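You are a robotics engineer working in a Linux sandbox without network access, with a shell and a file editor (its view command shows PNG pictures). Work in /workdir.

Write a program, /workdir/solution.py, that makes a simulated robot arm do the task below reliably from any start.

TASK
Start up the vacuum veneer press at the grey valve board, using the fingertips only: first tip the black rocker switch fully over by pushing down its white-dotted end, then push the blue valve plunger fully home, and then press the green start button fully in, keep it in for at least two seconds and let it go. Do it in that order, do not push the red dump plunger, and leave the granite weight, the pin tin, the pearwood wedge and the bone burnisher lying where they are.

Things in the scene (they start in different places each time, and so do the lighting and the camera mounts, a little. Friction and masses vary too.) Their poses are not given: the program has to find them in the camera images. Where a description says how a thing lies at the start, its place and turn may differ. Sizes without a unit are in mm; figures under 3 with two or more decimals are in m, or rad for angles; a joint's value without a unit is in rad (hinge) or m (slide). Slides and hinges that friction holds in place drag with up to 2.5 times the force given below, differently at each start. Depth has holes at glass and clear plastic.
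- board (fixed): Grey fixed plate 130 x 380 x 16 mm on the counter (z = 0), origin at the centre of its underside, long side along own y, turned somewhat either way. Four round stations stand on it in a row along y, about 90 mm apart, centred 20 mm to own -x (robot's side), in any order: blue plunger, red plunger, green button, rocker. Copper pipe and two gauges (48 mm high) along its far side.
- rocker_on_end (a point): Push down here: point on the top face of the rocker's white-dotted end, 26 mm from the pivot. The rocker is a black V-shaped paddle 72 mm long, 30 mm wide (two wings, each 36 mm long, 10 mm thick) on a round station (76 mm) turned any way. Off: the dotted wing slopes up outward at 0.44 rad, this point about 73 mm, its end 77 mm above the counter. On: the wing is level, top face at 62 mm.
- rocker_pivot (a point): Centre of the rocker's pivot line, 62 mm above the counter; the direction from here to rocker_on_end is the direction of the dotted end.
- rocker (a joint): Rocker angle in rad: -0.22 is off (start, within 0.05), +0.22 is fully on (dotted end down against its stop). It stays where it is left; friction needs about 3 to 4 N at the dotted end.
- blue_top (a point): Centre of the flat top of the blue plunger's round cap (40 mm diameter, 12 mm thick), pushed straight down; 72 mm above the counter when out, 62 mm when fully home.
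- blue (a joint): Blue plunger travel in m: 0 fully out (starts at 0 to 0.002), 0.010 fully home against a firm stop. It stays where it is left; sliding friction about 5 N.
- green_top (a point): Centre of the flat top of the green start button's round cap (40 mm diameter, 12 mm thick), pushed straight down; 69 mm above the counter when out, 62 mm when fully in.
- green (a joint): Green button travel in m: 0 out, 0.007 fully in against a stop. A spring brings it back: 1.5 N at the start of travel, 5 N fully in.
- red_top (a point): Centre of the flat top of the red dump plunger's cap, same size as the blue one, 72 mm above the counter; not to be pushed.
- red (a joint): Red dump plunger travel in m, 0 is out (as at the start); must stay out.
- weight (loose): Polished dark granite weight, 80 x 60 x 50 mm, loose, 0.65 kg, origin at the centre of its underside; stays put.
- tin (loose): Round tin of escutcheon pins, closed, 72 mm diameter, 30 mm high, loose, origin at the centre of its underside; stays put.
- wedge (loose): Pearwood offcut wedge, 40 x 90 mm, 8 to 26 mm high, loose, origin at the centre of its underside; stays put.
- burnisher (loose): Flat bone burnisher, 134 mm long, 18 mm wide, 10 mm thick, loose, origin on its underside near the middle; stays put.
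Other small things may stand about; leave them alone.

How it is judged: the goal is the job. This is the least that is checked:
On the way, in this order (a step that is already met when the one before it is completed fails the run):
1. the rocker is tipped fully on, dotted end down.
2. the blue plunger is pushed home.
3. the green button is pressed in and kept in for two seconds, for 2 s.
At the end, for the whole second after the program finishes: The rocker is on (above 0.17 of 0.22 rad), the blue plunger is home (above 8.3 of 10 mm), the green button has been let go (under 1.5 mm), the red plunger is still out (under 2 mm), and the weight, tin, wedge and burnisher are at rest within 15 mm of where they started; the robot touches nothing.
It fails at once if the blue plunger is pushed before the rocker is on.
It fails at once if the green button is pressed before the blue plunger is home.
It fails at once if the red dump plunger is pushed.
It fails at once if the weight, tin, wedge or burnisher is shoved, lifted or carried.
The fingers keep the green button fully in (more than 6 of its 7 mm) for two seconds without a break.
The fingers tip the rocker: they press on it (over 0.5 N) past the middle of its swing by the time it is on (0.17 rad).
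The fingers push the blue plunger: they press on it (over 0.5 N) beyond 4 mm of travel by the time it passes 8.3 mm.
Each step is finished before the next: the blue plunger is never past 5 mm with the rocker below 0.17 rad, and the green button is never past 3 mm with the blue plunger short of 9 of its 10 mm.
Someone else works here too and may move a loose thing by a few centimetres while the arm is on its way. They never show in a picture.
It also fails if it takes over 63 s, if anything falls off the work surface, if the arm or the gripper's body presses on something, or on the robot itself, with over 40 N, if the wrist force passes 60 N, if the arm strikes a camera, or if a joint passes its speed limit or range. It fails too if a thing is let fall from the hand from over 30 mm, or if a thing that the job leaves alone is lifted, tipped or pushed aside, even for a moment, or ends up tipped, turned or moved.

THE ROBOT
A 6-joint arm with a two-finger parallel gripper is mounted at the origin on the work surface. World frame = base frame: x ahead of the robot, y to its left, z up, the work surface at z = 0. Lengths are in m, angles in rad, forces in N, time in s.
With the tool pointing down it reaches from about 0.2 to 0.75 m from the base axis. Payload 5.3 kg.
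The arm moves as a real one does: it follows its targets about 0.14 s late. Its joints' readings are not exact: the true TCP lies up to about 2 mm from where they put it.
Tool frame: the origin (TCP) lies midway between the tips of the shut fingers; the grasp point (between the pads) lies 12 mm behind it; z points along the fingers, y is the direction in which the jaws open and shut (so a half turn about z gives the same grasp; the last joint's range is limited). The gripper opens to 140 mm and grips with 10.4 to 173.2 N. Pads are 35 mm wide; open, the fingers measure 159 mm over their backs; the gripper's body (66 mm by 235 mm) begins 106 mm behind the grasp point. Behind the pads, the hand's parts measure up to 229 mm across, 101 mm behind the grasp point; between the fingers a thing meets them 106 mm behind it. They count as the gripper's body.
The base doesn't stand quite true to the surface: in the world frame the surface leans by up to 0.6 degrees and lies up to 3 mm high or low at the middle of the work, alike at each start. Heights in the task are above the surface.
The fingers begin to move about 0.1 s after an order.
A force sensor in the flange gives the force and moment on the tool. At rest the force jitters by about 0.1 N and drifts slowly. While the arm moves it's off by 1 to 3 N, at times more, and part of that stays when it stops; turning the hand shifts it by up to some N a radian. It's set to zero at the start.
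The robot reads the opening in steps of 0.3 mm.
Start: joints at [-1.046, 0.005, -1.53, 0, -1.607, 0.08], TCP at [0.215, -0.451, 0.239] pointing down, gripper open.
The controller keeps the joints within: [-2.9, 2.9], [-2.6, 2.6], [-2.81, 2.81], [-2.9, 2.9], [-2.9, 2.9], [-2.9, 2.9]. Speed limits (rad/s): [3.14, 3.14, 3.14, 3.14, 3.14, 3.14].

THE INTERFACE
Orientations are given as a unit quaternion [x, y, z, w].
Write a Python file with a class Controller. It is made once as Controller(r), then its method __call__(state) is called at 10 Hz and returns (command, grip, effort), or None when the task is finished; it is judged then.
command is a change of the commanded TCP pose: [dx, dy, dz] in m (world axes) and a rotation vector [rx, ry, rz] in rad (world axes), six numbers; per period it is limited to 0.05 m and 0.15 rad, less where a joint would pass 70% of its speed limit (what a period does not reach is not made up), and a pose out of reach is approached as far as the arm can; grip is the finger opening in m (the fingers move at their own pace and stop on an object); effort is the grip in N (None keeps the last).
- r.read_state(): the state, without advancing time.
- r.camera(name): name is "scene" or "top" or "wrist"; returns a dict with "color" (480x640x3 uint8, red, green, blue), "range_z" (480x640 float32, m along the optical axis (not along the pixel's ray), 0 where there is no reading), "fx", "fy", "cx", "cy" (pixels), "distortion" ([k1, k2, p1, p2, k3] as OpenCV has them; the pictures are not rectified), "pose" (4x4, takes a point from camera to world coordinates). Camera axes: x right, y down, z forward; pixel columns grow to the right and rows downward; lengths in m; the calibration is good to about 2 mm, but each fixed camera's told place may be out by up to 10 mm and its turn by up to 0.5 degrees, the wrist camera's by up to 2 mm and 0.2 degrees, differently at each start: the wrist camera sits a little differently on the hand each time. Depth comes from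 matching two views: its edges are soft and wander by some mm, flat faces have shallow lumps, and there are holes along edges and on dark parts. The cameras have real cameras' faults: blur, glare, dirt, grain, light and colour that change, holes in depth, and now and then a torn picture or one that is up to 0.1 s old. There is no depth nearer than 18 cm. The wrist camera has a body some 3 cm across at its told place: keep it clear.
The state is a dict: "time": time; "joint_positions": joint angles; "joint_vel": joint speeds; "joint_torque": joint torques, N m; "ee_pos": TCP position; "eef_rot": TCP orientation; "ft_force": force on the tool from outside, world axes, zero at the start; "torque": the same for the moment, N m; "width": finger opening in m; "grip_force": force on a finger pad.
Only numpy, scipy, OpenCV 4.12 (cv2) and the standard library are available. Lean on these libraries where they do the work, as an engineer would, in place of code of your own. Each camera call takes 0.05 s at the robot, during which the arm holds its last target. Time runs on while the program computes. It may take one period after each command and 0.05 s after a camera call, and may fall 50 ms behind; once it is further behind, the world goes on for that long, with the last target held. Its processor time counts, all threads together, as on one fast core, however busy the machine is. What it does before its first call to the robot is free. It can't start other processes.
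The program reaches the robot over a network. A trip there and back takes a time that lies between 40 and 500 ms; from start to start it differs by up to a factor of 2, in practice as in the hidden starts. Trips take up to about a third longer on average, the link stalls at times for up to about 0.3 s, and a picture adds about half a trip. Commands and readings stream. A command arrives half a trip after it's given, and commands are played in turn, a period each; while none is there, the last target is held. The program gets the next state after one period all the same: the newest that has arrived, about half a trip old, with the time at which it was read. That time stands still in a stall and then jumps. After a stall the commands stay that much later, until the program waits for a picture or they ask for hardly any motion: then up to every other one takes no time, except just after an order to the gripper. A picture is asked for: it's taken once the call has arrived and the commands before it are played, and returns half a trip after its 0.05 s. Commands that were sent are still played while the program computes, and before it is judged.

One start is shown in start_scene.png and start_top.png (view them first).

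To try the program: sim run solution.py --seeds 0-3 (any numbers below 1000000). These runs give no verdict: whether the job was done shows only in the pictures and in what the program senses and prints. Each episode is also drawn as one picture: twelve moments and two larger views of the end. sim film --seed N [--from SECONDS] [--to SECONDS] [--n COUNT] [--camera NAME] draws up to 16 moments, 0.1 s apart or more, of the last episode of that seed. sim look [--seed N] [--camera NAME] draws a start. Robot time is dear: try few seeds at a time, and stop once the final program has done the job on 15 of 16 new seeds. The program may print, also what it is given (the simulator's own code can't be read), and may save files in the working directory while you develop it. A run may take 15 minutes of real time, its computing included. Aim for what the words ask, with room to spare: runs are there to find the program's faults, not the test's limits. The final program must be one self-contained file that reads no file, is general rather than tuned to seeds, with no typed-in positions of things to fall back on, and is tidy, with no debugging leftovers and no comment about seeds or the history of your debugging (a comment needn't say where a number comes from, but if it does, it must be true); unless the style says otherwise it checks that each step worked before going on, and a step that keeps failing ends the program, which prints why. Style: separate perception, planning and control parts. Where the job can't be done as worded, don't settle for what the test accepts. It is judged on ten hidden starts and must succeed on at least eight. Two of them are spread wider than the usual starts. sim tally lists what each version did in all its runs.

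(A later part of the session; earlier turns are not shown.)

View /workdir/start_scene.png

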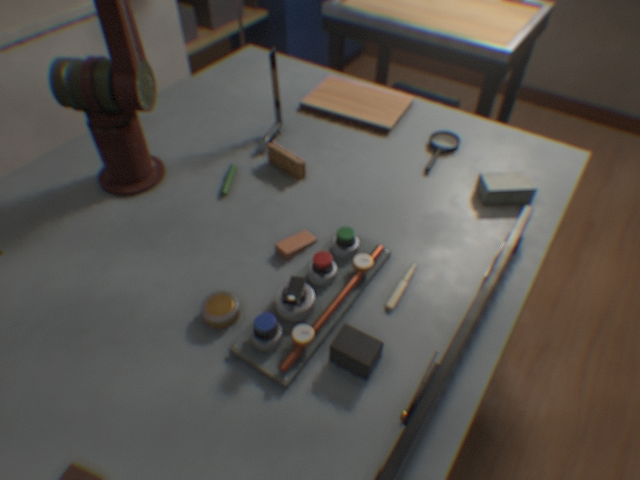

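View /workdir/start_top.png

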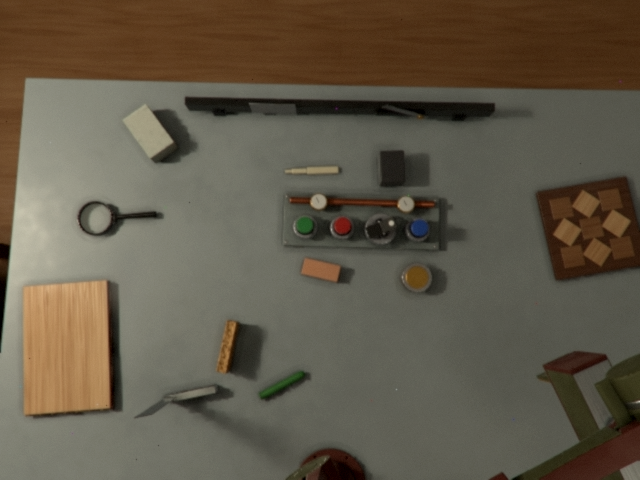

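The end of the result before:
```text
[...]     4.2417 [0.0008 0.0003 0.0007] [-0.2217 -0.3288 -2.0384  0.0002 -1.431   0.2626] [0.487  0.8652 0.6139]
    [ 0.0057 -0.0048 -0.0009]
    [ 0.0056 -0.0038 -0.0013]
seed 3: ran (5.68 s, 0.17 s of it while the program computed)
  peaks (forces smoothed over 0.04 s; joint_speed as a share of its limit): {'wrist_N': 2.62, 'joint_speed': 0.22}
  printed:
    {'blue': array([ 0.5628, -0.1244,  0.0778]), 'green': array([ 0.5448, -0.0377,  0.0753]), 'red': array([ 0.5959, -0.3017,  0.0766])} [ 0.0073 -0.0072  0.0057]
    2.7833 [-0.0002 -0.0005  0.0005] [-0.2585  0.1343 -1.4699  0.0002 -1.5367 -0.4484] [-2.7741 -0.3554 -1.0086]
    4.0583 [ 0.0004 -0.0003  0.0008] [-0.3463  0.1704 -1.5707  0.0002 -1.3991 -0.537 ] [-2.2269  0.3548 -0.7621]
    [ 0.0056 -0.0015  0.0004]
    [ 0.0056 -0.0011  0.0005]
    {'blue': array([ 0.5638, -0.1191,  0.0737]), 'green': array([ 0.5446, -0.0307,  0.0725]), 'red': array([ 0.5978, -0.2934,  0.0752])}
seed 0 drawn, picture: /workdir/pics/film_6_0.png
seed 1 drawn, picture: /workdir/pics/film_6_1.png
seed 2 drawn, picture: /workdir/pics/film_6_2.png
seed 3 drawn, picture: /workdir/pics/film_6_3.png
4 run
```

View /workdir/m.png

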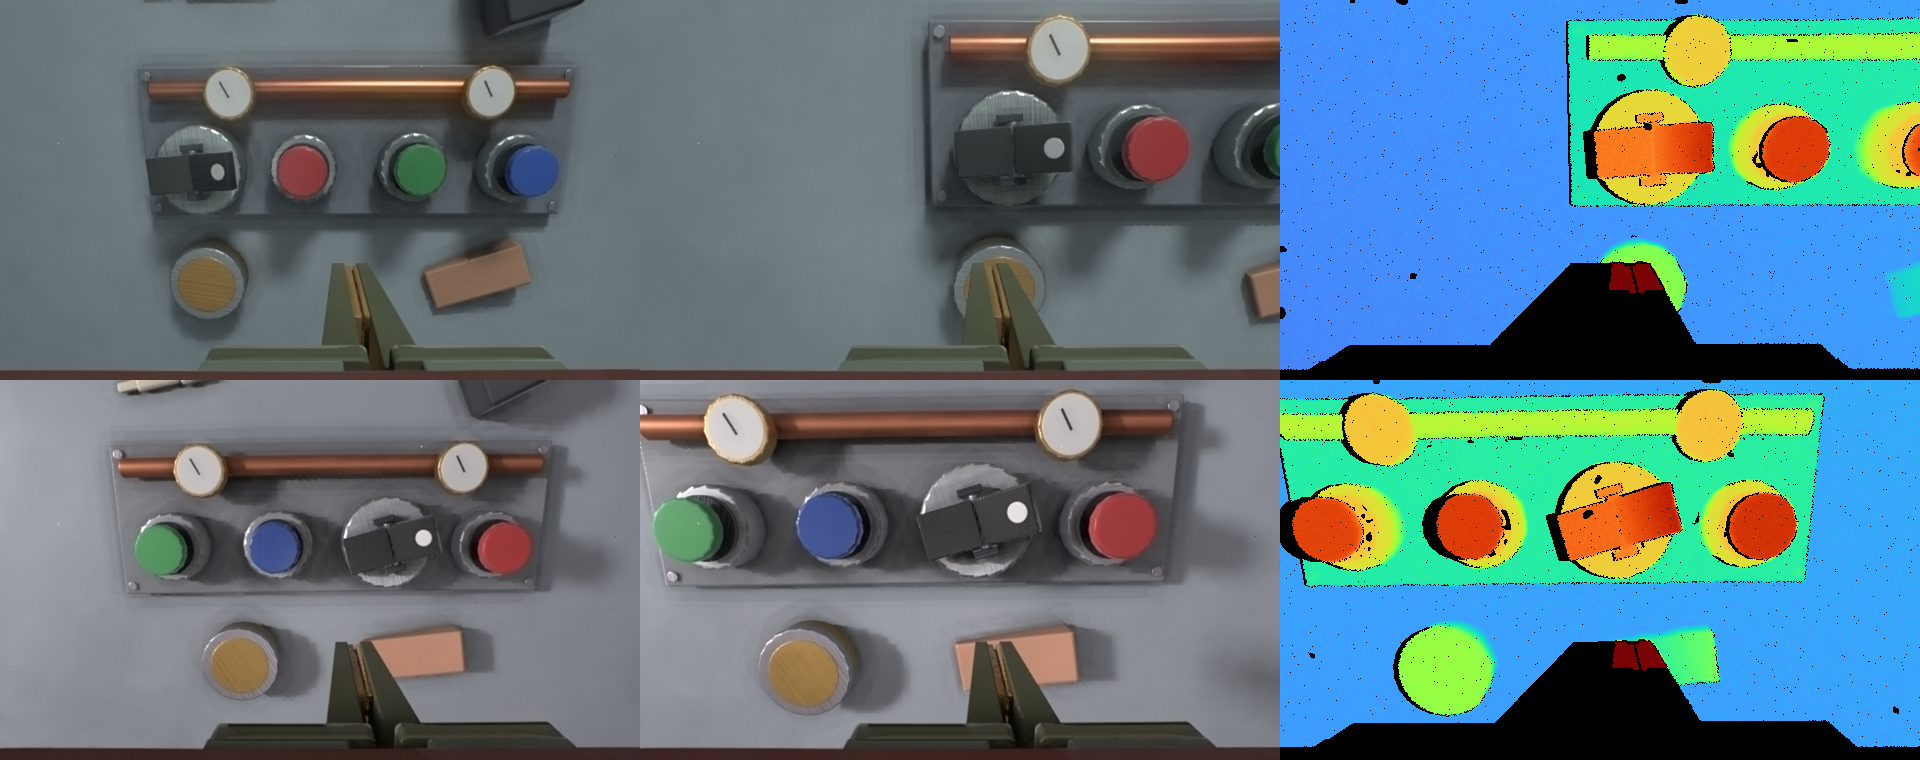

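```bash
cd /workdir; cat > solution.py <<'E'
"""Start the vacuum veneer press: rocker on, blue plunger home, green button held.

A fixed camera finds the valve board, the wrist camera measures it from above, and
the shut fingertips push each control down until the force sensor feels its stop.
Every step is checked by touch and by sight before the next one begins.

Units are m, rad, N and s. A "height" is above the counter, a "z" is in the world frame.
"""
import itertools
from dataclasses import dataclass

import cv2
import numpy as np
from scipy import ndimage
from scipy.spatial.transform import Rotation

STATION_PITCH = 0.090
STOP_HEIGHT = 0.062          # top of every control when it is fully down
CAP_RADIUS = 0.020
CAP_OUT_HEIGHT = {"red": 0.072, "green": 0.069, "blue": 0.072}
CAP_COLOURS = ("red", "green", "blue")   # in the order of the picture's channels
WING_LENGTH = 0.036
WING_WIDTH = 0.030
WING_SLOPE = 0.44            # of the raised wing
DOT_ARM = 0.026
DOT_HEIGHT = 0.073
DOT_RADIUS = 0.0065


class StepFailed(Exception):
    """A step cannot be completed; the message says why."""


def heading(angle):
    return np.array([np.cos(angle), np.sin(angle)])


def bearing(vector):
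    return np.arctan2(vector[1], vector[0])


def left_of(vector):
    return np.array([-vector[1], vector[0]])


# ---------------------------------------------------------------- perception

CONTROL_BAND = (0.056, 0.095)   # heights of caps and paddle, above their stations


@dataclass
class Board:
    caps: dict            # colour -> xy of the cap's centre
    rocker: np.ndarray    # xy of the rocker's station
    row: np.ndarray       # unit vector along the row of stations
    plane: np.ndarray     # the counter: z = plane . (x, y, 1)

    @property
    def landmarks(self):
        return np.array([*self.caps.values(), self.rocker])

    def point(self, xy, height):
        return np.r_[xy, self.plane @ np.r_[xy, 1.0] + height]


@dataclass
class Rocker:
    dot: np.ndarray        # xy of the white dot while the rocker is off
    direction: np.ndarray  # unit vector from the pivot to the dot

    @property
    def pivot(self):
        return self.dot - DOT_ARM * np.cos(WING_SLOPE) * self.direction

    @property
    def landmarks(self):
        return np.array([self.dot, self.pivot])


class View:
    """One picture, with each pixel's world position and height (NaN without depth)."""

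    def __init__(self, shot):
        self.color = shot["color"]
        self.pose = np.asarray(shot["pose"], float)
        self.distortion = np.asarray(shot["distortion"], float)
        self.matrix = np.array([[shot["fx"], 0, shot["cx"]],
                                [0, shot["fy"], shot["cy"]],
                                [0, 0, 1]], float)
        depth = cv2.medianBlur(shot["range_z"], 3)
        rows, cols = depth.shape
        pixels = np.dstack(np.meshgrid(np.arange(cols), np.arange(rows))).astype(np.float32)
        rays = cv2.undistortPoints(pixels.reshape(-1, 1, 2), self.matrix, self.distortion)
        rays = np.dstack([rays.reshape(rows, cols, 2), np.ones_like(depth)])
        local = rays * np.where(depth > 0, depth, np.nan)[..., None]
        points = cv2.transform(local, self.pose[:3])
        self.xy = points[..., :2]
        self.plane = fit_counter(points[::6, ::6].reshape(-1, 3))
        self.height = points[..., 2] - self.xy @ self.plane[:2] - self.plane[2]

    def sample(self, image, xy, height):
        """Values of an image where a grid of points at the given heights is seen."""
        points = np.dstack([xy, xy @ self.plane[:2] + self.plane[2] + height])
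        local = (points.reshape(-1, 3) - self.pose[:3, 3]) @ self.pose[:3, :3]
        pixels, _ = cv2.projectPoints(local, np.zeros(3), np.zeros(3),
                                      self.matrix, self.distortion)
        return cv2.remap(image, pixels.reshape(xy.shape).astype(np.float32), None,
                         cv2.INTER_LINEAR)

    def heights_near(self, xy, radius):
        return self.height[np.hypot(self.xy[..., 0] - xy[0], self.xy[..., 1] - xy[1]) < radius]


def fit_counter(points):
    """Plane through the bulk of the points that lie near z = 0."""
    points = points[np.abs(points[:, 2]) < 0.04]
    if len(points) < 100:
        return np.full(3, np.nan)
    design = np.c_[points[:, :2], np.ones(len(points))]
    plane = np.array([0.0, 0.0, np.percentile(points[:, 2], 40)])
    for tolerance in (0.010, 0.007, 0.005, 0.004):
        near = np.abs(design @ plane - points[:, 2]) < tolerance
        plane = np.linalg.lstsq(design[near], points[near, 2], rcond=None)[0]
    return plane


def find_caps(view):
    """Cap-sized, cap-high blobs, as a list of xy for each dominant colour."""
    raised = (view.height > CONTROL_BAND[0]) & (view.height < CONTROL_BAND[1])
    raised = cv2.morphologyEx(raised.astype(np.uint8), cv2.MORPH_OPEN, np.ones((3, 3)))
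    labels, _ = ndimage.label(raised)
    counter = np.abs(view.height[::6, ::6]) < 0.004
    caps = {colour: [] for colour in CAP_COLOURS}
    if not counter.any():
        return caps
    white = np.median(view.color[::6, ::6][counter], axis=0) + 1.0
    for label, box in enumerate(ndimage.find_objects(labels), 1):
        blob = labels[box] == label
        top = blob & (view.height[box] > np.median(view.height[box][blob]) - 0.004)
        centre, sides, _ = cv2.minAreaRect(view.xy[box][top])
        if min(sides) < CAP_RADIUS or max(sides) > 2.8 * CAP_RADIUS:
            continue
        tint = (np.median(view.color[box][top], axis=0) + 1.0) / white
        _, second, first = np.sort(tint)
        if first > 1.08 * second:
            caps[CAP_COLOURS[np.argmax(tint)]].append(np.array(centre))
    return caps


def find_board(view):
    """The red, green and blue caps and a fourth station that best form a row, or None."""
    caps = find_caps(view)
    best, least_error = None, 0.015
    for trio in itertools.product(*caps.values()):
        centres = np.array(trio)
        middle = centres.mean(axis=0)
        for order in itertools.permutations(range(4)):
            along = STATION_PITCH * (np.array(order) - np.mean(order[:3]))
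            row = heading(bearing(along[:3] @ (centres - middle)))
            stations = middle + np.outer(along, row)
            error = np.linalg.norm(stations[:3] - centres, axis=1).max()
            if error < least_error and is_station(view, stations[3]):
                best = Board(dict(zip(caps, trio)), stations[3], row, view.plane)
                least_error = error
    return best


def is_station(view, xy):
    """Whether something as high as the rocker's station stands here, on the plate."""
    inner = view.heights_near(xy, 0.034)
    outer = view.heights_near(xy, 0.046)
    return (len(inner) > 30 and np.percentile(inner, 20) > 0.036
            and np.percentile(inner, 90) > CONTROL_BAND[0]
            and np.percentile(outer, 10) > 0.008)


def find_dot(view, station):
    """xy of the white dot on the rocker at this station, or None."""
    cell, half_view, half_template = 0.0005, 100, 17
    axis = cell * np.arange(-half_view, half_view + 1)
    offsets = np.dstack(np.meshgrid(axis, axis))
    radius = np.linalg.norm(offsets, axis=2)
    grey = cv2.cvtColor(view.color, cv2.COLOR_RGB2GRAY).astype(np.float32)
    overhead = view.sample(grey, station + offsets, DOT_HEIGHT)
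    core = slice(half_view - half_template, half_view + half_template + 1)
    template = (radius[core, core] < DOT_RADIUS).astype(np.float32)
    match = np.pad(cv2.matchTemplate(overhead, template, cv2.TM_CCOEFF_NORMED), half_template)
    match[np.abs(radius - DOT_ARM) > 0.015] = 0
    peak = np.unravel_index(np.argmax(match), match.shape)
    return station + offsets[peak] if match[peak] > 0.6 else None


def find_rocker(view, station):
    """Find the dot, then turn a model of the paddle about it until it fits; or None."""
    dot = find_dot(view, station)
    if dot is None:
        return None
    evidence = np.where(np.isnan(view.height), 0.7, view.height > CONTROL_BAND[0])
    evidence = evidence.astype(np.float32)
    along, across = np.meshgrid(np.linspace(-WING_LENGTH, WING_LENGTH * np.cos(WING_SLOPE), 24),
                                np.linspace(-WING_WIDTH / 2, WING_WIDTH / 2, 16))
    height = STOP_HEIGHT + np.tan(WING_SLOPE) * np.maximum(along, 0)

    def fit(rocker):
        xy = (rocker.pivot + along[..., None] * rocker.direction
              + across[..., None] * left_of(rocker.direction))
        return view.sample(evidence, xy, height).mean()

    angles = bearing(dot - station) + np.linspace(-0.6, 0.6, 41)
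    rocker = max((Rocker(dot, heading(angle)) for angle in angles), key=fit)
    if fit(rocker) < 0.65 or np.linalg.norm(rocker.pivot - station) > 0.015:
        return None
    return rocker


def rocker_angle(view, rocker):
    """The rocker's joint angle from the slopes of its wings; NaN if they don't show."""
    along = (view.xy - rocker.pivot) @ rocker.direction
    across = (view.xy - rocker.pivot) @ left_of(rocker.direction)
    wings = ((np.abs(np.abs(along) - 0.017) < 0.011) & (np.abs(across) < 0.011)
             & (view.height > CONTROL_BAND[0]))
    along, height = along[wings], view.height[wings]
    if min(np.sum(along > 0), np.sum(along < 0)) < 40:
        return np.nan
    design = np.c_[np.maximum(along, 0), np.minimum(along, 0), along > 0, along < 0]
    slopes = np.linalg.lstsq(design, height, rcond=None)[0][:2]
    return -np.arctan(slopes).mean()


def cap_travel(view, board, colour):
    """How far a cap is pushed in; NaN if it doesn't show."""
    heights = view.heights_near(board.caps[colour], 0.7 * CAP_RADIUS)
    return CAP_OUT_HEIGHT[colour] - np.median(heights) if len(heights) > 30 else np.nan


# ------------------------------------------------------------------ planning

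SURVEY_HEIGHT = 0.18
SURVEY_SETBACK = 0.045   # keeps the fingers out of the wrist camera's view of the row
HOVER_HEIGHT = 0.11
READY_GAP = 0.009        # between fingertips and control where a push begins


@dataclass
class Pose:
    """A TCP pose with the fingers pointing down; yaw is the bearing of the tool's x."""
    position: np.ndarray
    yaw: float

    @property
    def rotation(self):
        return Rotation.from_euler("xz", [np.pi, self.yaw])


@dataclass
class Push:
    name: str
    hover: Pose      # clear of everything on the board
    ready: Pose      # just above the control
    stop_z: float    # where the control's stop is expected
    force: float     # a force that only the stop can give
    hold: float      # time to keep that force


def nearest_yaw(yaw, xy):
    """Of a yaw and its half turn, the one that faces away from the base at xy."""
    return bearing(xy) + (yaw - bearing(xy) + np.pi / 2) % np.pi - np.pi / 2


def plan_survey(board):
    """The pose from which the row of stations runs across the wrist picture."""
    middle = board.landmarks.mean(axis=0)
    yaw = nearest_yaw(bearing(left_of(board.row)), middle)
    return Pose(np.r_[middle - SURVEY_SETBACK * heading(yaw), SURVEY_HEIGHT], yaw)


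def plan_pushes(board, rocker):
    """The pushes on the rocker, the blue plunger and the green button."""

    def push(name, xy, top, thin_side, force, hold):
        yaw = nearest_yaw(bearing(left_of(thin_side)), xy)
        return Push(name, Pose(board.point(xy, HOVER_HEIGHT), yaw),
                    Pose(board.point(xy, top + READY_GAP), yaw),
                    board.point(xy, STOP_HEIGHT)[2], force, hold)

    wing_end = STOP_HEIGHT + WING_LENGTH * np.sin(WING_SLOPE)
    return (push("rocker", rocker.dot, wing_end, rocker.direction, force=15.0, hold=0.3),
            push("blue plunger", board.caps["blue"], CAP_OUT_HEIGHT["blue"], board.row,
                 force=18.0, hold=0.3),
            push("green button", board.caps["green"], CAP_OUT_HEIGHT["green"], board.row,
                 force=10.0, hold=2.6))


# ------------------------------------------------------------------- control

PERIOD = 0.1
GRIP_EFFORT = 30.0
TRAVEL_SPEED = 0.25      # mean speeds of a free move
TURN_SPEED = 0.8
PUSH_SPEED = 0.012
CREEP_SPEED = 0.003
STOP_TOLERANCE = 0.005   # how far from its expected place a stop may be felt
FORCE_MARGIN = 4.0       # a push aims this far above the force it must keep
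FORCE_GAIN = 0.0004      # m/s of push per N of missing force
FORCE_LIMIT = 45.0
PUSH_TIMEOUT = 10.0


class Arm:
    """Motions of the shut hand, as generators that yield one command a period."""

    def __init__(self, state):
        self.state = state
        self.fresh = True
        self.adopt_measured_pose()

    def update(self, state):
        self.fresh = state["time"] > self.time
        self.state = state

    @property
    def time(self):
        return self.state["time"]

    def adopt_measured_pose(self):
        self.position = np.array(self.state["ee_pos"], float)
        self.rotation = Rotation.from_quat(self.state["eef_rot"])

    def command(self, shift=(0.0, 0.0, 0.0), turn=(0.0, 0.0, 0.0)):
        self.position = self.position + shift
        self.rotation = Rotation.from_rotvec(turn) * self.rotation
        return np.r_[shift, turn], 0.0, GRIP_EFFORT

    def offset_to(self, pose):
        return pose.position - self.position, (pose.rotation * self.rotation.inv()).as_rotvec()

    def glide(self, pose):
        """Command a straight move with a smooth start and end."""
        shift, turn = self.offset_to(pose)
        duration = max(np.linalg.norm(shift) / TRAVEL_SPEED,
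                       np.linalg.norm(turn) / TURN_SPEED, 0.5)
        phase = np.linspace(0, np.pi, int(np.ceil(duration / PERIOD)) + 1)
        for share in -np.diff(np.cos(phase)) / 2:
            yield self.command(share * shift, share * turn)

    def move(self, pose):
        """Move to a pose and wait until the arm is seen to stand there."""
        for _ in range(3):
            yield from self.glide(pose)
            deadline = self.time + 2.0
            while self.time < deadline:
                yield self.command()
                if self.fresh and self.rests_at(pose):
                    return
            self.adopt_measured_pose()
        raise StepFailed(f"the arm does not reach {np.round(pose.position, 3)}")

    def rests_at(self, pose):
        turn = pose.rotation * Rotation.from_quat(self.state["eef_rot"]).inv()
        return (np.linalg.norm(pose.position - self.state["ee_pos"]) < 0.0025
                and turn.magnitude() < 0.02
                and np.abs(self.state["joint_vel"]).max() < 0.015)

    def resting_force(self):
        """The force sensor's present offset."""
        readings = []
        while len(readings) < 4:
            yield self.command()
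            if self.fresh:
                readings.append(self.state["ft_force"])
        return np.median(readings, axis=0)

    def press(self, push):
        """Push down to the stop and hold there. Returns what went wrong, or None."""
        offset = yield from self.resting_force()
        deadline = self.time + PUSH_TIMEOUT + push.hold
        held_since = None
        while self.time < deadline:
            if not self.fresh:
                yield self.command()
                continue
            force = self.state["ft_force"] - offset
            above_stop = self.state["ee_pos"][2] - push.stop_z
            if np.linalg.norm(force) > FORCE_LIMIT:
                return f"the force rose to {np.linalg.norm(force):.0f} N"
            if above_stop < -2 * STOP_TOLERANCE:
                return "no stop was felt"
            if force[2] < push.force:
                held_since = None
            elif held_since is None:
                held_since = self.time
            elif self.time - held_since >= push.hold:
                if above_stop > STOP_TOLERANCE:
                    return f"it jammed {1000 * above_stop:.0f} mm above its stop"
                return None
            far = self.position[2] - push.stop_z > STOP_TOLERANCE
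            if far and force[2] < push.force:
                speed = PUSH_SPEED
            else:
                speed = min(FORCE_GAIN * (push.force + FORCE_MARGIN - force[2]), CREEP_SPEED)
            yield self.command((0.0, 0.0, -speed * PERIOD))
        return "it was not held against its stop in time"


# ------------------------------------------------------------------ sequence

PICTURE_TRIES = 6
PUSH_TRIES = 2


class Controller:
    def __init__(self, r):
        self.robot = r
        self.arm = Arm(r.read_state())
        self.commands = self.start_press()

    def __call__(self, state):
        self.arm.update(state)
        try:
            return next(self.commands, None)
        except StepFailed as failure:
            print(f"Stopped: {failure}.")
            return None

    def start_press(self):
        board = yield from self.locate("the valve board", ("top", "scene"), find_board, 0.008)
        survey = plan_survey(board)
        yield from self.arm.move(survey)
        board = yield from self.locate("the row of stations", ("wrist",), find_board, 0.003)
        rocker = yield from self.locate("the rocker's dotted end", ("wrist",),
                                        lambda view: find_rocker(view, board.rocker), 0.003)
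        tip, seat, start = plan_pushes(board, rocker)
        yield from self.operate(tip, survey, "on",
                                lambda view: rocker_angle(view, rocker) > 0.15)
        yield from self.operate(seat, survey, "home",
                                lambda view: cap_travel(view, board, "blue") > 0.008)
        yield from self.operate(start, survey, "out again",
                                lambda view: cap_travel(view, board, "green") < 0.003)
        print("The press is started.")

    def locate(self, what, cameras, find, tolerance):
        """Take pictures until two from one camera agree on where a thing is."""
        for camera in cameras:
            earlier = []
            for _ in range(PICTURE_TRIES):
                found = find(View(self.robot.camera(camera)))
                yield self.arm.command()
                if found is None:
                    continue
                if any(np.abs(found.landmarks - marks).max() < tolerance for marks in earlier):
                    return found
                earlier.append(found.landmarks)
        raise StepFailed(f"{what} was not found")

    def confirm(self, check):
        """Whether one of a few wrist pictures passes the check."""
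        for _ in range(PICTURE_TRIES):
            passed = check(View(self.robot.camera("wrist")))
            yield self.arm.command()
            if passed:
                return True
        return False

    def operate(self, push, survey, outcome, check):
        """Push one control, withdraw, and look whether it is as it should be."""
        for _ in range(PUSH_TRIES):
            yield from self.arm.move(push.hover)
            yield from self.arm.move(push.ready)
            fault = yield from self.arm.press(push)
            yield from self.arm.glide(push.hover)
            yield from self.arm.move(survey)
            if fault is None and not (yield from self.confirm(check)):
                fault = f"it does not look {outcome}"
            if fault is None:
                print(f"The {push.name} was pushed to its stop and is {outcome}.")
                return
            print(f"A push on the {push.name} failed: {fault}.")
        raise StepFailed(f"the {push.name} failed {PUSH_TRIES} times, last because {fault}")
E
cat > devtail.py <<'E'

import pickle
np.set_printoptions(precision=4,suppress=True)
_C=Controller; _press=Arm.press; _ra=rocker_angle; _ct=cap_travel
LOG={'shots':[],'press':[]}
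def rocker_angle(v,r):
    a=_ra(v,r); print('  angle %.3f dir %.0f'%(a,np.degrees(bearing(r.direction)))); return a
def cap_travel(v,b,c):
    print('  travel',{k:round(1000*float(_ct(v,b,k)),1) for k in CAP_COLOURS}); return _ct(v,b,c)
def press(self,push):
    g=_press(self,push); L=[]
    while True:
        s=self.state; L.append(np.r_[s['time'],1000*(self.position[2]-push.stop_z),1000*(s['ee_pos'][2]-push.stop_z),s['ft_force'],1000*(s['ee_pos'][:2]-push.ready.position[:2]),1000*s['width']])
        try: c=next(g)
        except StopIteration as e:
            L=np.array(L); L[:,3:6]-=np.median(L[1:5,3:6],0); LOG['press'].append((push.name,L))
            print('  %s r=%.2f t %.1f-%.1f z %.1f cmd %.1f Fend %s peak %.1f'%(push.name,np.hypot(*push.ready.position[:2]),L[0,0],L[-1,0],L[-1,2],L[-1,1],L[-1,3:6].round(1),np.linalg.norm(L[:,3:6],axis=1).max()))
            return e.value
        yield c
Arm.press=press
class R:
    def __init__(s,r): s.r=r
    def read_state(s): return s.r.read_state()
    def camera(s,n):
        c=s.r.camera(n); LOG['shots'].append((n,c)); return c
class Controller(_C):
    def __init__(s,r): super().__init__(R(r))
    def __call__(s,st):
        o=super().__call__(st)
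        if o is None:
            n='data/r%d.pkl'%(int(LOG['shots'][0][1]['color'].sum())%100000); print(' ',n,''.join(k[0] for k,_ in LOG['shots'])); pickle.dump(LOG,open(n,'wb'))
        return o
E
cat > t.py <<'E'
from solution import *
import glob,pickle,time
np.set_printoptions(precision=4,suppress=True,linewidth=200)
for f in sorted(glob.glob('data/[pq]*')):
    d=pickle.load(open(f,'rb'))
    for k in('top','scene','w1'):
        if k not in d: continue
        t=time.process_time();v=View(d[k]);b=find_board(v);print(f,k,None if b is None else b.landmarks.ravel(),round(time.process_time()-t,3))
        if k=='w1':
            r=find_rocker(v,b.rocker);print(r,r.pivot-b.rocker,rocker_angle(v,r),[cap_travel(v,b,c) for c in CAP_COLOURS])
            v=View(d['w2']);r=find_rocker(v,b.rocker);print(r,r.pivot-b.rocker,rocker_angle(v,r))
E
python3 t.py
```

```text
data/p38530.pkl top [ 0.4979  0.1548  0.5424  0.0747  0.5829 -0.0035  0.4559  0.2339] 0.064
data/p38530.pkl scene [ 0.5089  0.1397  0.5504  0.0565  0.5936 -0.0203  0.4668  0.2177] 0.055
data/p50151.pkl top [ 0.67    0.013   0.6169 -0.1533  0.644  -0.0712  0.5888 -0.242 ] 0.048
data/p50151.pkl scene [ 0.6607  0.0136  0.6124 -0.1583  0.6367 -0.076   0.588  -0.2469] 0.047
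data/q38530.pkl top [ 0.4979  0.1548  0.5424  0.0747  0.5829 -0.0035  0.4559  0.2339] 0.05
data/q38530.pkl scene [ 0.5089  0.1397  0.5504  0.0565  0.5936 -0.0203  0.4668  0.2177] 0.055
data/q38530.pkl w1 [ 0.5038  0.1412  0.5477  0.0598  0.5879 -0.0196  0.4631  0.22  ] 0.052
Rocker(dot=array([0.4746, 0.199 ]), direction=array([ 0.5064, -0.8623])) [-0.0004 -0.0007] -0.20455228026087766 [np.float64(6.208765984146158e-05), np.float64(-5.434416484569049e-05), np.float64(0.00018583679651429375)]
Rocker(dot=array([0.4761, 0.1995]), direction=array([ 0.5355, -0.8445])) [ 0.0004 -0.0006] -0.21153830307167895
data/q75149.pkl top [ 0.5953 -0.3038  0.5455 -0.0383  0.5626 -0.1233  0.5788 -0.2141] 0.049
data/q75149.pkl scene [ 0.6005 -0.2963  0.547  -0.0315  0.564  -0.1198  0.5824 -0.208 ] 0.047
data/q75149.pkl w1 [ 0.597  -0.2953  0.5443 -0.0307  0.5625 -0.1184  0.5796 -0.207 ] 0.044
Rocker(dot=array([ 0.5926, -0.229 ]), direction=array([ 0.4293, -0.9032])) [ 0.0029 -0.0008] -0.2107648759736 [np.float64(-6.98370859887193e-05), np.float64(-2.271520195978871e-05), np.float64(0.001661874981879738)]
Rocker(dot=array([ 0.5926, -0.229 ]), direction=array([ 0.4293, -0.9032])) [ 0.0029 -0.0008] -0.2215674232241323
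```

```bash
cd /workdir; cat solution.py devtail.py > dev.py; sim run dev.py --seeds 0; cat > tr.py <<'E'
import pickle,sys,numpy as np
np.set_printoptions(precision=2,suppress=True,linewidth=200,threshold=100000)
for n,L in pickle.load(open(sys.argv[1],'rb'))['press']:
    if len(sys.argv)<3 or sys.argv[2] in n: print(n);print(L)
E
python3 tr.py $(ls -t data/r* | head -1)
```

```text
seed 0: ran (34.78 s)
  peaks (forces smoothed over 0.04 s; joint_speed as a share of its limit): {'wrist_N': 24.0, 'joint_speed': 0.45}
  printed:
      rocker r=0.66 t 6.7-12.2 z -1.3 cmd -5.2 Fend [-1.5 -2.3 20.2] peak 20.4
      angle 0.222 dir -45
    The rocker was pushed to its stop and is on.
      blue plunger r=0.64 t 16.6-21.7 z -1.4 cmd -5.1 Fend [-7.6  1.2 23.3] peak 24.5
      travel {'red': -0.2, 'green': 0.0, 'blue': 10.1}
    The blue plunger was pushed to its stop and is home.
      green button r=0.63 t 25.1-31.6 z -1.4 cmd -1.2 Fend [-4.1  2.  16.2] peak 17.0
      travel {'red': -0.2, 'green': 0.0, 'blue': 10.0}
    The green button was pushed to its stop and is out again.
    The press is started.
      data/r50151.pkl ttwwwwwww
seed 0 drawn, picture: /workdir/pics/film_7_0.png
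1 run
rocker
[[ 6.67 24.33 25.28  0.17 -0.11  0.27  0.28 -0.72  0.34]
 [ 6.78 24.33 25.03  0.17 -0.19  0.03  0.2  -0.69  0.34]
 [ 6.88 24.33 24.9   0.   -0.02 -0.05  0.11 -0.66  0.34]
 [ 6.97 24.33 24.82 -0.    0.13  0.08  0.03 -0.63  0.34]
 [ 7.08 24.33 24.78 -0.    0.02 -0.03 -0.01 -0.62  0.34]
 [ 7.17 23.13 24.76 -0.16  0.23 -0.12 -0.04 -0.61  0.34]
 [ 7.28 21.93 24.63  0.41 -0.02 -0.12 -0.17 -0.56  0.34]
 [ 7.38 20.73 24.02  0.69 -0.56  0.01  0.05 -0.64  0.34]
 [ 7.47 19.53 23.24  0.57 -0.69 -0.14  0.15 -0.67  0.34]
 [ 7.58 18.33 21.75  0.96 -0.05 -0.37  0.05 -0.64  0.34]
 [ 7.67 17.13 20.32  0.64 -0.01 -0.21 -0.04 -0.61  0.34]
 [ 7.78 15.93 19.05  1.03  0.31 -0.29 -0.06 -0.6   0.34]
 [ 7.88 14.73 17.83  1.11 -0.02  0.22 -0.06 -0.6   0.34]
 [ 7.97 13.53 16.65  0.44 -0.75  0.01 -0.05 -0.6   0.34]
 [ 8.07 12.33 15.46  1.08  0.1   0.1  -0.05 -0.6   0.34]
 [ 8.18 11.13 14.27  0.56 -0.19  0.24 -0.05 -0.6   0.34]
 [ 8.28  9.93 13.08  0.33 -0.59  0.55 -0.05 -0.6   0.34]
 [ 8.38  8.73 12.37 -1.12 -0.72  5.79  0.06 -0.66  0.34]
 [ 8.47  7.53 11.7  -1.21 -1.86  6.27  0.28 -0.77  0.34]
 [ 8.57  6.33 10.75 -0.94 -3.68  6.2   0.55 -0.93  0.34]
 [ 8.68  5.13  9.6  -0.98 -6.22  6.41  0.87 -1.1   0.34]
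 [ 8.78  3.93  8.53  0.43 -6.64  6.5   1.13 -1.2   0.34]
 [ 8.88  3.63  7.43  0.32 -6.45  6.16  1.32 -1.35  0.34]
 [ 8.97  3.33  6.41  0.9  -7.26  6.66  1.48 -1.53  0.34]
 [ 9.07  3.03  5.88  0.55 -7.3   6.5   1.56 -1.6   0.34]
 [ 9.18  2.73  5.55  0.76 -7.09  6.62  1.61 -1.65  0.34]
 [ 9.28  2.43  5.26  0.85 -7.05  7.04  1.65 -1.68  0.34]
 [ 9.38  2.13  4.97  1.45 -7.1   6.69  1.69 -1.72  0.34]
 [ 9.47  1.83  4.69  1.5  -7.52  6.46  1.72 -1.75  0.34]
 [ 9.57  1.53  4.4   1.43 -7.62  6.23  1.76 -1.78  0.34]
 [ 9.68  1.23  4.08  1.67 -7.12  6.4   1.75 -1.75  0.34]
 [ 9.78  0.93  3.79  1.74 -7.41  6.26  1.79 -1.77  0.34]
 [ 9.88  0.63  3.5   1.97 -7.43  6.38  1.82 -1.79  0.34]
 [ 9.97  0.33  3.21  1.34 -7.06  6.8   1.84 -1.78  0.34]
 [10.07  0.03  2.88  1.99 -6.51  6.42  1.84 -1.77  0.34]
 [10.18 -0.27  2.59  2.64 -6.58  6.44  1.87 -1.78  0.34]
 [10.28 -0.57  2.3   2.53 -7.3   6.28  1.89 -1.8   0.34]
 [10.38 -0.87  2.    2.61 -7.15  6.47  1.92 -1.81  0.34]
 [10.47 -1.17  1.67  3.05 -5.72  6.14  1.88 -1.77  0.34]
 [10.57 -1.47  1.37  2.65 -5.85  6.1   1.9  -1.78  0.34]
 [10.68 -1.77  1.08  3.   -6.05  6.25  1.93 -1.79  0.34]
 [10.78 -2.07  0.78  2.76 -6.09  6.31  1.95 -1.8   0.34]
 [10.88 -2.37  0.48  2.35 -5.44  6.49  1.95 -1.8   0.34]
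 [10.97 -2.67  0.15  3.25 -5.18  5.87  1.91 -1.77  0.34]
 [11.07 -2.97 -0.15  2.93 -5.05  5.39  1.93 -1.78  0.34]
 [11.18 -3.27 -0.45  2.65 -5.46  5.23  1.94 -1.78  0.34]
 [11.28 -3.57 -0.75  2.26 -5.59  5.15  1.95 -1.79  0.34]
 [11.38 -3.87 -1.04  2.05 -5.25  5.43  1.94 -1.77  0.34]
 [11.47 -4.17 -1.1   1.78 -4.47  8.24  1.93 -1.77  0.34]
 [11.57 -4.47 -1.14  1.07 -4.02 10.73  1.94 -1.77  0.34]
 [11.68 -4.77 -1.17  0.34 -3.84 12.96  1.94 -1.78  0.34]
 [11.78 -5.01 -1.21  0.02 -3.11 15.26  1.95 -1.78  0.34]
 [11.88 -5.16 -1.25 -0.73 -2.85 17.12  1.95 -1.78  0.34]
 [11.97 -5.23 -1.27 -0.96 -2.67 18.66  1.96 -1.78  0.34]
 [12.07 -5.25 -1.29 -1.34 -2.12 19.72  1.96 -1.78  0.34]
 [12.18 -5.22 -1.3  -1.48 -2.33 20.2   1.96 -1.78  0.34]]
blue plunger
[[16.56 19.   19.93  0.16 -0.26 -0.05  0.38 -0.28  0.34]
 [16.66 19.   19.68  0.02  0.01  0.15  0.34 -0.28  0.34]
 [16.76 19.   19.56 -0.16  0.25 -0.05  0.25 -0.28  0.34]
 [16.86 19.   19.49  0.04 -0.01  0.05  0.17 -0.27  0.34]
 [16.96 19.   19.44 -0.02 -0.27 -0.08  0.12 -0.27  0.34]
 [17.06 17.8  19.41  0.13 -0.09  0.22  0.09 -0.27  0.34]
 [17.16 16.6  19.28 -0.07 -0.18  0.39 -0.05 -0.26  0.34]
 [17.26 15.4  18.7  -0.14 -0.64  0.09  0.19 -0.28  0.34]
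 [17.36 14.2  17.82 -0.56 -1.02  0.16  0.3  -0.28  0.34]
 [17.46 13.   16.29 -0.89 -1.45 -0.06  0.14 -0.27  0.34]
 [17.56 11.8  14.93 -1.22 -1.24 -0.91  0.08 -0.27  0.34]
 [17.66 10.6  13.68 -1.47 -0.83 -0.57  0.06 -0.26  0.34]
 [17.76  9.4  12.48 -1.47 -0.04  0.05  0.06 -0.27  0.34]
 [17.86  8.2  11.29 -0.88  0.46 -0.09  0.06 -0.27  0.34]
 [17.96  7.   10.1  -0.54 -0.09  0.69  0.07 -0.27  0.34]
 [18.06  5.8   8.91 -0.01 -0.13  0.87  0.07 -0.27  0.34]
 [18.16  4.6   8.04 -2.36  0.44  9.06  0.12 -0.28  0.34]
 [18.26  4.3   7.77 -4.34  0.39 12.27  0.14 -0.28  0.34]
 [18.36  4.    7.14 -4.4  -0.12 12.05  0.14 -0.28  0.34]
 [18.46  3.7   6.78 -4.51 -0.23 12.25  0.15 -0.28  0.34]
 [18.56  3.4   6.54 -4.85 -0.16 12.54  0.15 -0.28  0.34]
 [18.66  3.1   6.34 -4.63  0.07 11.91  0.15 -0.29  0.34]
 [18.76  2.8   6.15 -5.15  0.16 12.13  0.16 -0.29  0.34]
 [18.86  2.5   5.95 -5.03  0.25 12.14  0.16 -0.28  0.34]
 [18.96  2.2   5.34 -4.12 -0.37 11.97  0.16 -0.29  0.34]
 [19.06  1.9   4.9  -4.2  -0.52 12.02  0.16 -0.29  0.34]
 [19.16  1.6   4.56 -4.31 -0.1  12.04  0.17 -0.28  0.34]
 [19.26  1.3   4.25 -4.41  0.29 11.87  0.17 -0.29  0.34]
 [19.36  1.    3.95 -4.99 -0.15 11.18  0.17 -0.29  0.34]
 [19.46  0.7   3.65 -4.62  0.16 11.76  0.17 -0.29  0.34]
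 [19.56  0.4   3.35 -4.    0.36 12.01  0.18 -0.29  0.34]
 [19.66  0.1   3.05 -4.44  0.97 12.2   0.18 -0.29  0.34]
 [19.76 -0.2   2.75 -4.29  0.54 12.12  0.18 -0.29  0.34]
 [19.86 -0.5   2.45 -4.4   0.36 12.29  0.18 -0.29  0.34]
 [19.96 -0.8   2.15 -4.48  0.49 12.51  0.18 -0.29  0.34]
 [20.06 -1.1   1.85 -4.25  0.62 12.37  0.19 -0.29  0.34]
 [20.16 -1.4   1.55 -4.25  0.72 12.34  0.19 -0.29  0.34]
 [20.26 -1.7   1.25 -4.36  0.67 12.18  0.19 -0.29  0.34]
 [20.36 -2.    0.95 -4.69  0.29 12.07  0.2  -0.29  0.34]
 [20.46 -2.3   0.65 -4.27  0.14 11.97  0.2  -0.29  0.34]
 [20.56 -2.6   0.34 -3.88  0.01 11.98  0.2  -0.29  0.34]
 [20.66 -2.9   0.05 -3.8   0.14 11.67  0.2  -0.29  0.34]
 [20.76 -3.2  -0.25 -3.9   0.21 12.07  0.21 -0.29  0.34]
 [20.86 -3.5  -0.55 -4.1  -0.06 12.32  0.21 -0.29  0.34]
 [20.96 -3.8  -0.85 -4.2   0.18 12.07  0.21 -0.29  0.34]
 [21.06 -4.1  -1.15 -4.58 -0.   12.06  0.21 -0.29  0.34]
 [21.16 -4.4  -1.29 -4.87  0.23 14.41  0.22 -0.29  0.34]
 [21.26 -4.7  -1.3  -4.3   0.29 15.53  0.21 -0.3   0.34]
 [21.36 -4.96 -1.32 -6.35  0.81 19.02  0.23 -0.3   0.34]
 [21.46 -5.08 -1.33 -5.83  1.07 19.71  0.22 -0.3   0.34]
 [21.56 -5.17 -1.36 -7.77  1.2  23.09  0.23 -0.3   0.34]
 [21.66 -5.13 -1.36 -7.57  1.24 23.31  0.23 -0.3   0.34]]
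green button
[[25.14 16.   16.96  0.08 -0.26 -0.11  0.34 -0.56  0.34]
 [25.24 16.   16.7  -0.02 -0.29  0.03  0.3  -0.55  0.34]
 [25.34 16.   16.58 -0.21  0.15 -0.09  0.21 -0.54  0.34]
 [25.44 16.   16.5   0.11  0.05 -0.03  0.12 -0.52  0.34]
 [25.54 16.   16.45  0.02 -0.05  0.3   0.07 -0.51  0.34]
 [25.64 14.8  16.42  0.02  0.09  0.12  0.04 -0.5   0.34]
 [25.74 13.6  16.29  0.23  0.15  0.81 -0.1  -0.48  0.34]
 [25.84 12.4  15.72 -0.05 -0.14  0.63  0.14 -0.52  0.34]
 [25.94 11.2  14.82  0.21 -0.43  0.84  0.25 -0.54  0.34]
 [26.04 10.   13.3  -0.   -0.14  1.47  0.09 -0.51  0.34]
 [26.14  8.8  11.94  0.42 -0.69  0.19  0.02 -0.5   0.34]
 [26.24  7.6  10.69 -0.6  -0.57  0.47  0.   -0.5   0.34]
 [26.34  6.4   9.48 -0.3  -0.66 -0.17  0.   -0.5   0.34]
 [26.44  5.2   8.29 -0.46 -0.91  0.44  0.01 -0.5   0.34]
 [26.54  4.    7.11 -0.37 -0.27  0.32  0.01 -0.5   0.34]
 [26.64  3.7   5.91 -0.55 -0.53  0.05  0.01 -0.5   0.34]
 [26.74  3.4   5.02 -0.86 -0.54  1.53  0.03 -0.5   0.34]
 [26.84  3.1   4.5  -0.99 -0.77  2.21  0.04 -0.51  0.34]
 [26.92  2.8   4.23 -0.92 -0.64  2.08  0.04 -0.51  0.34]
 [26.92  2.5   4.23 -0.92 -0.64  2.08  0.04 -0.51  0.34]
 [27.14  2.5   3.52 -0.62 -0.45  2.16  0.05 -0.51  0.34]
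 [27.24  2.2   3.38 -0.6   0.15  2.66  0.05 -0.51  0.34]
 [27.34  1.9   3.15 -0.28 -0.01  2.43  0.05 -0.51  0.34]
 [27.44  1.6   2.94 -0.41  0.02  2.84  0.06 -0.51  0.34]
 [27.54  1.3   2.66 -0.27  0.09  3.08  0.06 -0.51  0.34]
 [27.64  1.    2.36 -0.76  0.26  3.07  0.06 -0.51  0.34]
 [27.74  0.7   2.07 -0.77  0.    3.11  0.06 -0.51  0.34]
 [27.84  0.4   1.77 -1.06  0.16  3.44  0.07 -0.51  0.34]
 [27.94  0.1   1.47 -1.21  0.02  3.65  0.07 -0.51  0.34]
 [28.04 -0.2   1.18 -1.07  0.11  4.21  0.07 -0.51  0.34]
 [28.14 -0.5   0.88 -0.98  0.51  3.94  0.07 -0.52  0.34]
 [28.24 -0.8   0.57 -1.21  0.17  3.88  0.07 -0.51  0.34]
 [28.34 -1.1   0.28 -0.88  0.39  4.55  0.08 -0.52  0.34]
 [28.44 -1.4  -0.02 -0.74  0.2   4.54  0.08 -0.51  0.34]
 [28.54 -1.7  -0.32 -0.28 -0.09  4.57  0.08 -0.52  0.34]
 [28.64 -2.   -0.62 -0.25  0.25  4.78  0.09 -0.52  0.34]
 [28.74 -2.3  -0.92 -0.31  0.62  5.02  0.09 -0.52  0.34]
 [28.84 -2.6  -1.18 -0.68  1.22  6.53  0.1  -0.52  0.34]
 [28.94 -2.9  -1.22 -1.23  1.25  8.65  0.11 -0.53  0.34]
 [29.04 -3.11 -1.26 -2.11  1.47 10.52  0.12 -0.53  0.34]
 [29.14 -3.25 -1.3  -2.62  1.47 12.79  0.13 -0.53  0.34]
 [29.24 -3.3  -1.33 -3.4   1.72 14.39  0.14 -0.53  0.34]
 [29.34 -3.28 -1.35 -3.76  2.01 15.7   0.14 -0.54  0.34]
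 [29.44 -3.22 -1.36 -4.11  2.02 15.92  0.14 -0.54  0.34]
 [29.54 -3.14 -1.36 -4.12  2.11 16.24  0.14 -0.54  0.34]
 [29.64 -3.05 -1.36 -3.95  2.08 16.14  0.14 -0.54  0.34]
 [29.74 -2.96 -1.36 -3.87  2.14 16.24  0.14 -0.54  0.34]
 [29.84 -2.88 -1.36 -4.02  1.76 16.23  0.14 -0.53  0.34]
 [29.94 -2.79 -1.37 -4.03  2.07 16.1   0.14 -0.54  0.34]
 [30.04 -2.7  -1.37 -4.19  1.92 16.26  0.14 -0.53  0.34]
 [30.14 -2.61 -1.37 -4.03  2.07 16.2   0.14 -0.53  0.34]
 [30.15 -2.52 -1.36 -4.15  1.88 16.28  0.14 -0.54  0.34]
 [30.34 -2.43 -1.36 -3.99  2.07 16.29  0.14 -0.54  0.34]
 [30.44 -2.34 -1.36 -4.02  2.02 16.4   0.14 -0.53  0.34]
 [30.54 -2.25 -1.36 -3.93  2.01 16.24  0.14 -0.54  0.34]
 [30.64 -2.16 -1.37 -3.96  2.08 16.25  0.14 -0.53  0.34]
 [30.74 -2.07 -1.37 -4.15  2.11 16.31  0.14 -0.53  0.34]
 [30.84 -1.97 -1.36 -3.96  2.1  16.28  0.14 -0.53  0.34]
 [30.94 -1.88 -1.37 -4.17  1.88 16.31  0.14 -0.54  0.34]
 [31.04 -1.79 -1.37 -4.    1.98 16.22  0.14 -0.53  0.34]
 [31.14 -1.7  -1.37 -3.95  2.14 16.28  0.14 -0.53  0.34]
 [31.24 -1.61 -1.36 -3.94  2.14 16.2   0.14 -0.53  0.34]
 [31.34 -1.52 -1.36 -4.1   2.01 16.39  0.14 -0.54  0.34]
 [31.44 -1.43 -1.37 -3.91  2.03 16.37  0.14 -0.53  0.34]
 [31.54 -1.33 -1.36 -4.    2.07 16.43  0.14 -0.54  0.34]
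 [31.64 -1.23 -1.36 -4.07  2.   16.16  0.14 -0.54  0.34]]
```

View /workdir/pics/film_7_0.png

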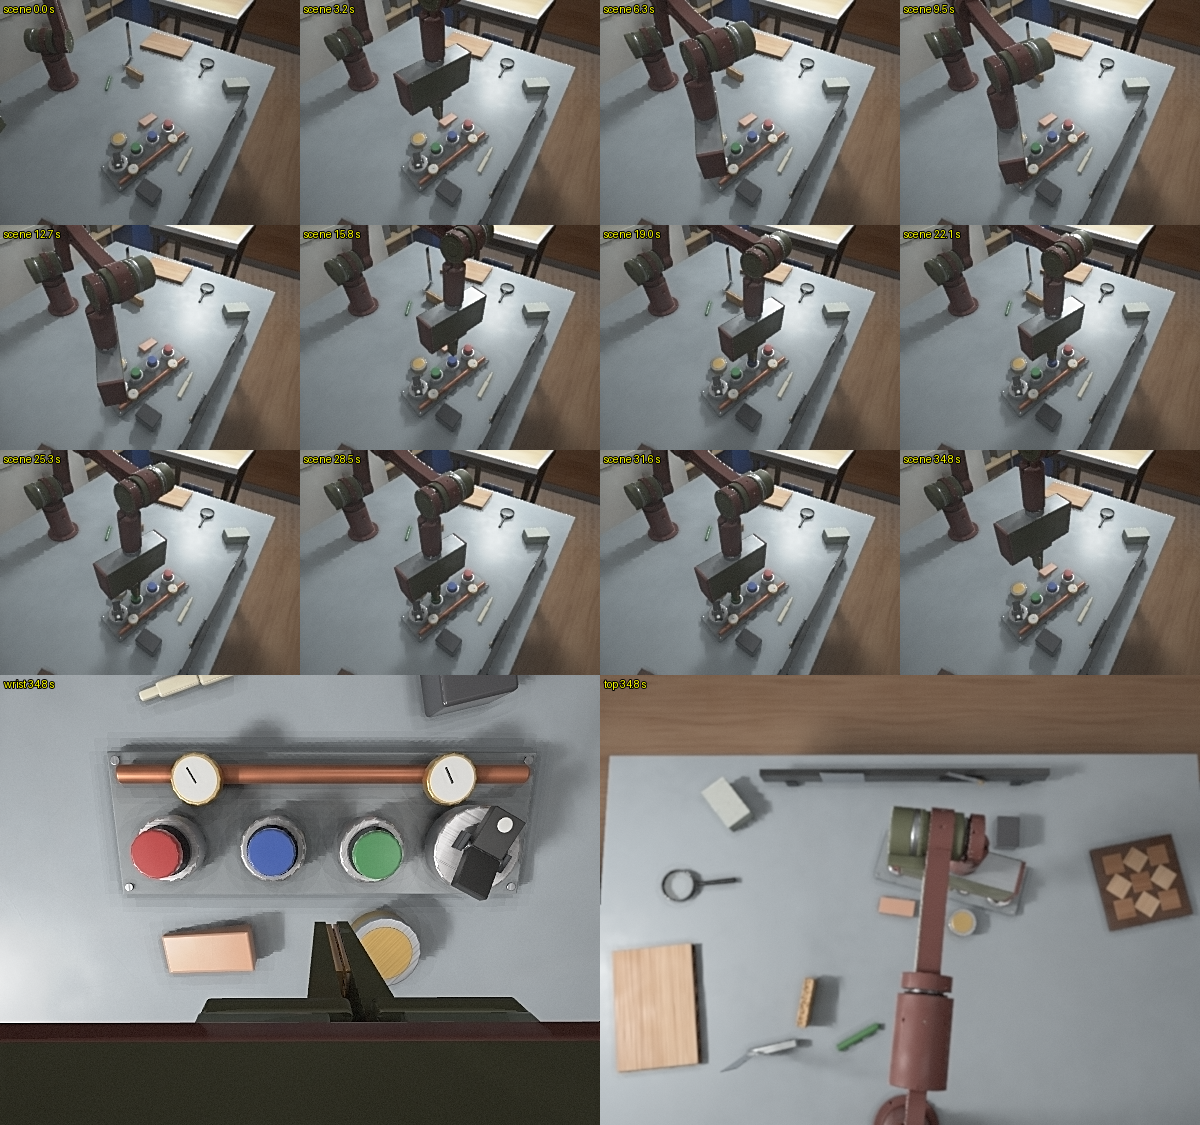

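```bash
cd /workdir; python3 - <<'E'
s=open('solution.py').read()
def rep(a,b):
    global s
    assert s.count(a)==1,a
    s=s.replace(a,b)
rep('''            far = self.position[2] - push.stop_z > STOP_TOLERANCE
            if far and force[2] < push.force:
                speed = PUSH_SPEED
            else:
                speed = min(FORCE_GAIN * (push.force + FORCE_MARGIN - force[2]), CREEP_SPEED)
''','''            speed = push_speed(force[2] - push.force, self.position[2] - push.stop_z)
''')
rep('''FORCE_MARGIN = 4.0       # a push aims this far above the force it must keep
''','''FORCE_BAND = (3.0, 12.0)  # a push rests while its force is this far above what it must keep
''')
rep('''class Arm:
''','''def push_speed(surplus, above_stop):
    """Downward speed, given the surplus of force and the distance left to the stop."""
    if surplus < 0 and above_stop > STOP_TOLERANCE:
        return PUSH_SPEED
    return min(FORCE_GAIN * (np.clip(surplus, *FORCE_BAND) - surplus), CREEP_SPEED)


class Arm:
''')
rep("force=15.0","force=17.0");rep("force=18.0","force=20.0");rep("force=10.0","force=12.0")
rep("rocker) > 0.15","rocker) > 0.18");rep('"blue") > 0.008','"blue") > 0.009');rep('"green") < 0.003','"green") < 0.0015')
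rep("TRAVEL_SPEED = 0.25      #","TRAVEL_SPEED = 0.25       #");rep("0.005   # how","0.005    # how");rep("0.0004      #","0.0004       #")
open('solution.py','w').write(s)
s=open('devtail.py').read()
rep("            return e.value","            if push.hold>1: k=L[:,2]<L[-1,2]+0.4; print('   in for %.1f s, min F after first %.1f'%(np.ptp(L[k,0]),L[np.argmax(L[:,5]>push.force):,5].min()))\n            return e.value")
open('devtail.py','w').write(s)
E
cat solution.py devtail.py > dev.py; sim run dev.py --seeds 2-7
```

```text
seed 2: ran (33.02 s)
  peaks (forces smoothed over 0.04 s; joint_speed as a share of its limit): {'wrist_N': 30.09, 'joint_speed': 0.31}
  printed:
      rocker r=0.42 t 6.0-11.2 z -2.0 cmd -4.2 Fend [-7.8 -0.5 22.4] peak 23.7
      angle 0.213 dir -138
    The rocker was pushed to its stop and is on.
      blue plunger r=0.45 t 15.0-20.0 z -1.4 cmd -4.6 Fend [-9.   2.3 28.7] peak 30.2
      travel {'red': 0.1, 'green': 0.0, 'blue': 10.2}
    The blue plunger was pushed to its stop and is home.
      green button r=0.53 t 23.6-29.8 z -0.7 cmd -2.6 Fend [-4.7 -5.4 17.1] peak 18.8
       in for 2.9 s, min F after first 12.1
      travel {'red': 0.1, 'green': -0.1, 'blue': 10.1}
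    The green button was pushed to its stop and is out again.
    The press is started.
      data/r23730.pkl ttwwwwwww
seed 3: ran (33.34 s)
  peaks (forces smoothed over 0.04 s; joint_speed as a share of its limit): {'wrist_N': 25.97, 'joint_speed': 0.29}
  printed:
      rocker r=0.64 t 5.5-10.8 z -1.9 cmd -4.4 Fend [-4.   3.5 21.4] peak 22.0
      angle 0.204 dir -63
    The rocker was pushed to its stop and is on.
      blue plunger r=0.58 t 14.3-19.5 z -1.9 cmd -5.3 Fend [-7.7  2.4 25. ] peak 26.3
      travel {'red': -0.1, 'green': -0.0, 'blue': 10.1}
    The blue plunger was pushed to its stop and is home.
      green button r=0.55 t 23.2-30.0 z -2.0 cmd -3.9 Fend [-5.  -0.4 16.4] peak 17.4
       in for 3.1 s, min F after first 13.5
      travel {'red': -0.1, 'green': -0.0, 'blue': 10.0}
    The green button was pushed to its stop and is out again.
    The press is started.
      data/r75149.pkl ttwwwwwww
seed 4: ran (31.03 s)
  peaks (forces smoothed over 0.04 s; joint_speed as a share of its limit): {'wrist_N': 26.69, 'joint_speed': 0.51}
  printed:
      rocker r=0.51 t 6.1-10.7 z 1.3 cmd -2.4 Fend [-1.9  4.5 21.9] peak 22.5
      angle 0.208 dir 40
    The rocker was pushed to its stop and is on.
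      blue plunger r=0.49 t 14.8-18.9 z 1.2 cmd -1.9 Fend [-8.2  3.2 25.5] peak 27.0
      travel {'red': -0.2, 'green': -0.2, 'blue': 9.9}
    The blue plunger was pushed to its stop and is home.
      green button r=0.48 t 22.4-28.0 z 1.2 cmd -0.6 Fend [-5.6  0.8 16.7] peak 17.8
       in for 3.0 s, min F after first 13.7
      travel {'red': -0.3, 'green': -0.1, 'blue': 9.9}
    The green button was pushed to its stop and is out again.
    The press is started.
      data/r12586.pkl ttwwwwwww
seed 5: ran (35.23 s)
  peaks (forces smoothed over 0.04 s; joint_speed as a share of its limit): {'wrist_N': 24.15, 'joint_speed': 0.39}
  printed:
      rocker r=0.56 t 7.6-12.2 z 0.3 cmd -2.3 Fend [-9.2  2.5 20.8] peak 22.9
      angle 0.201 dir 167
    The rocker was pushed to its stop and is on.
      blue plunger r=0.64 t 17.8-22.2 z 0.7 cmd -2.9 Fend [-6.9 -1.9 24. ] peak 25.1
      travel {'red': -0.2, 'green': -0.2, 'blue': 10.0}
    The blue plunger was pushed to its stop and is home.
      green button r=0.48 t 26.0-32.0 z -0.3 cmd -2.0 Fend [-4.4  5.4 16. ] peak 17.8
       in for 2.9 s, min F after first 13.0
      travel {'red': -0.1, 'green': -0.1, 'blue': 10.1}
    The green button was pushed to its stop and is out again.
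    The press is started.
      data/r73190.pkl ttwwwwwww
seed 6: ran (35.73 s)
  peaks (forces smoothed over 0.04 s; joint_speed as a share of its limit): {'wrist_N': 27.72, 'joint_speed': 0.46}
  printed:
      rocker r=0.64 t 6.3-12.3 z -2.8 cmd -6.6 Fend [-2.1 -2.2 20.8] peak 21.0
      angle 0.215 dir -51
    The rocker was pushed to its stop and is on.
      blue plunger r=0.63 t 16.7-22.3 z -2.6 cmd -6.5 Fend [-6.9  3.6 24.4] peak 25.6
      travel {'red': 0.2, 'green': 0.1, 'blue': 10.0}
    The blue plunger was pushed to its stop and is home.
      green button r=0.64 t 25.9-32.7 z -2.5 cmd -4.4 Fend [-4.7 -0.4 15.9] peak 16.8
       in for 2.9 s, min F after first 12.3
      travel {'red': 0.1, 'green': 0.1, 'blue': 10.0}
    The green button was pushed to its stop and is out again.
    The press is started.
      data/r27745.pkl ttwwwwwww
seed 7: ran (36.24 s)
  peaks (forces smoothed over 0.04 s; joint_speed as a share of its limit): {'wrist_N': 24.86, 'joint_speed': 0.42}
  printed:
      rocker r=0.56 t 7.4-12.6 z -1.7 cmd -4.3 Fend [-9.5  0.1 21.4] peak 23.4
      angle 0.210 dir 159
    The rocker was pushed to its stop and is on.
      blue plunger r=0.56 t 17.6-22.9 z -1.8 cmd -5.3 Fend [-7.3  2.4 23. ] peak 24.3
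      travel {'red': -0.1, 'green': -0.1, 'blue': 10.0}
    The blue plunger was pushed to its stop and is home.
      green button r=0.64 t 26.7-33.0 z -1.0 cmd -2.9 Fend [-5.5 -0.2 16.2] peak 17.1
       in for 2.9 s, min F after first 12.4
      travel {'red': -0.0, 'green': -0.1, 'blue': 10.0}
    The green button was pushed to its stop and is out again.
    The press is started.
      data/r21967.pkl ttwwwwwww
seed 2 drawn, picture: /workdir/pics/film_13_2.png
seed 3 drawn, picture: /workdir/pics/film_13_3.png
seed 4 drawn, picture: /workdir/pics/film_13_4.png
seed 5 drawn, picture: /workdir/pics/film_13_5.png
seed 6 drawn, picture: /workdir/pics/film_13_6.png
seed 7 drawn, picture: /workdir/pics/film_13_7.png
6 run
```

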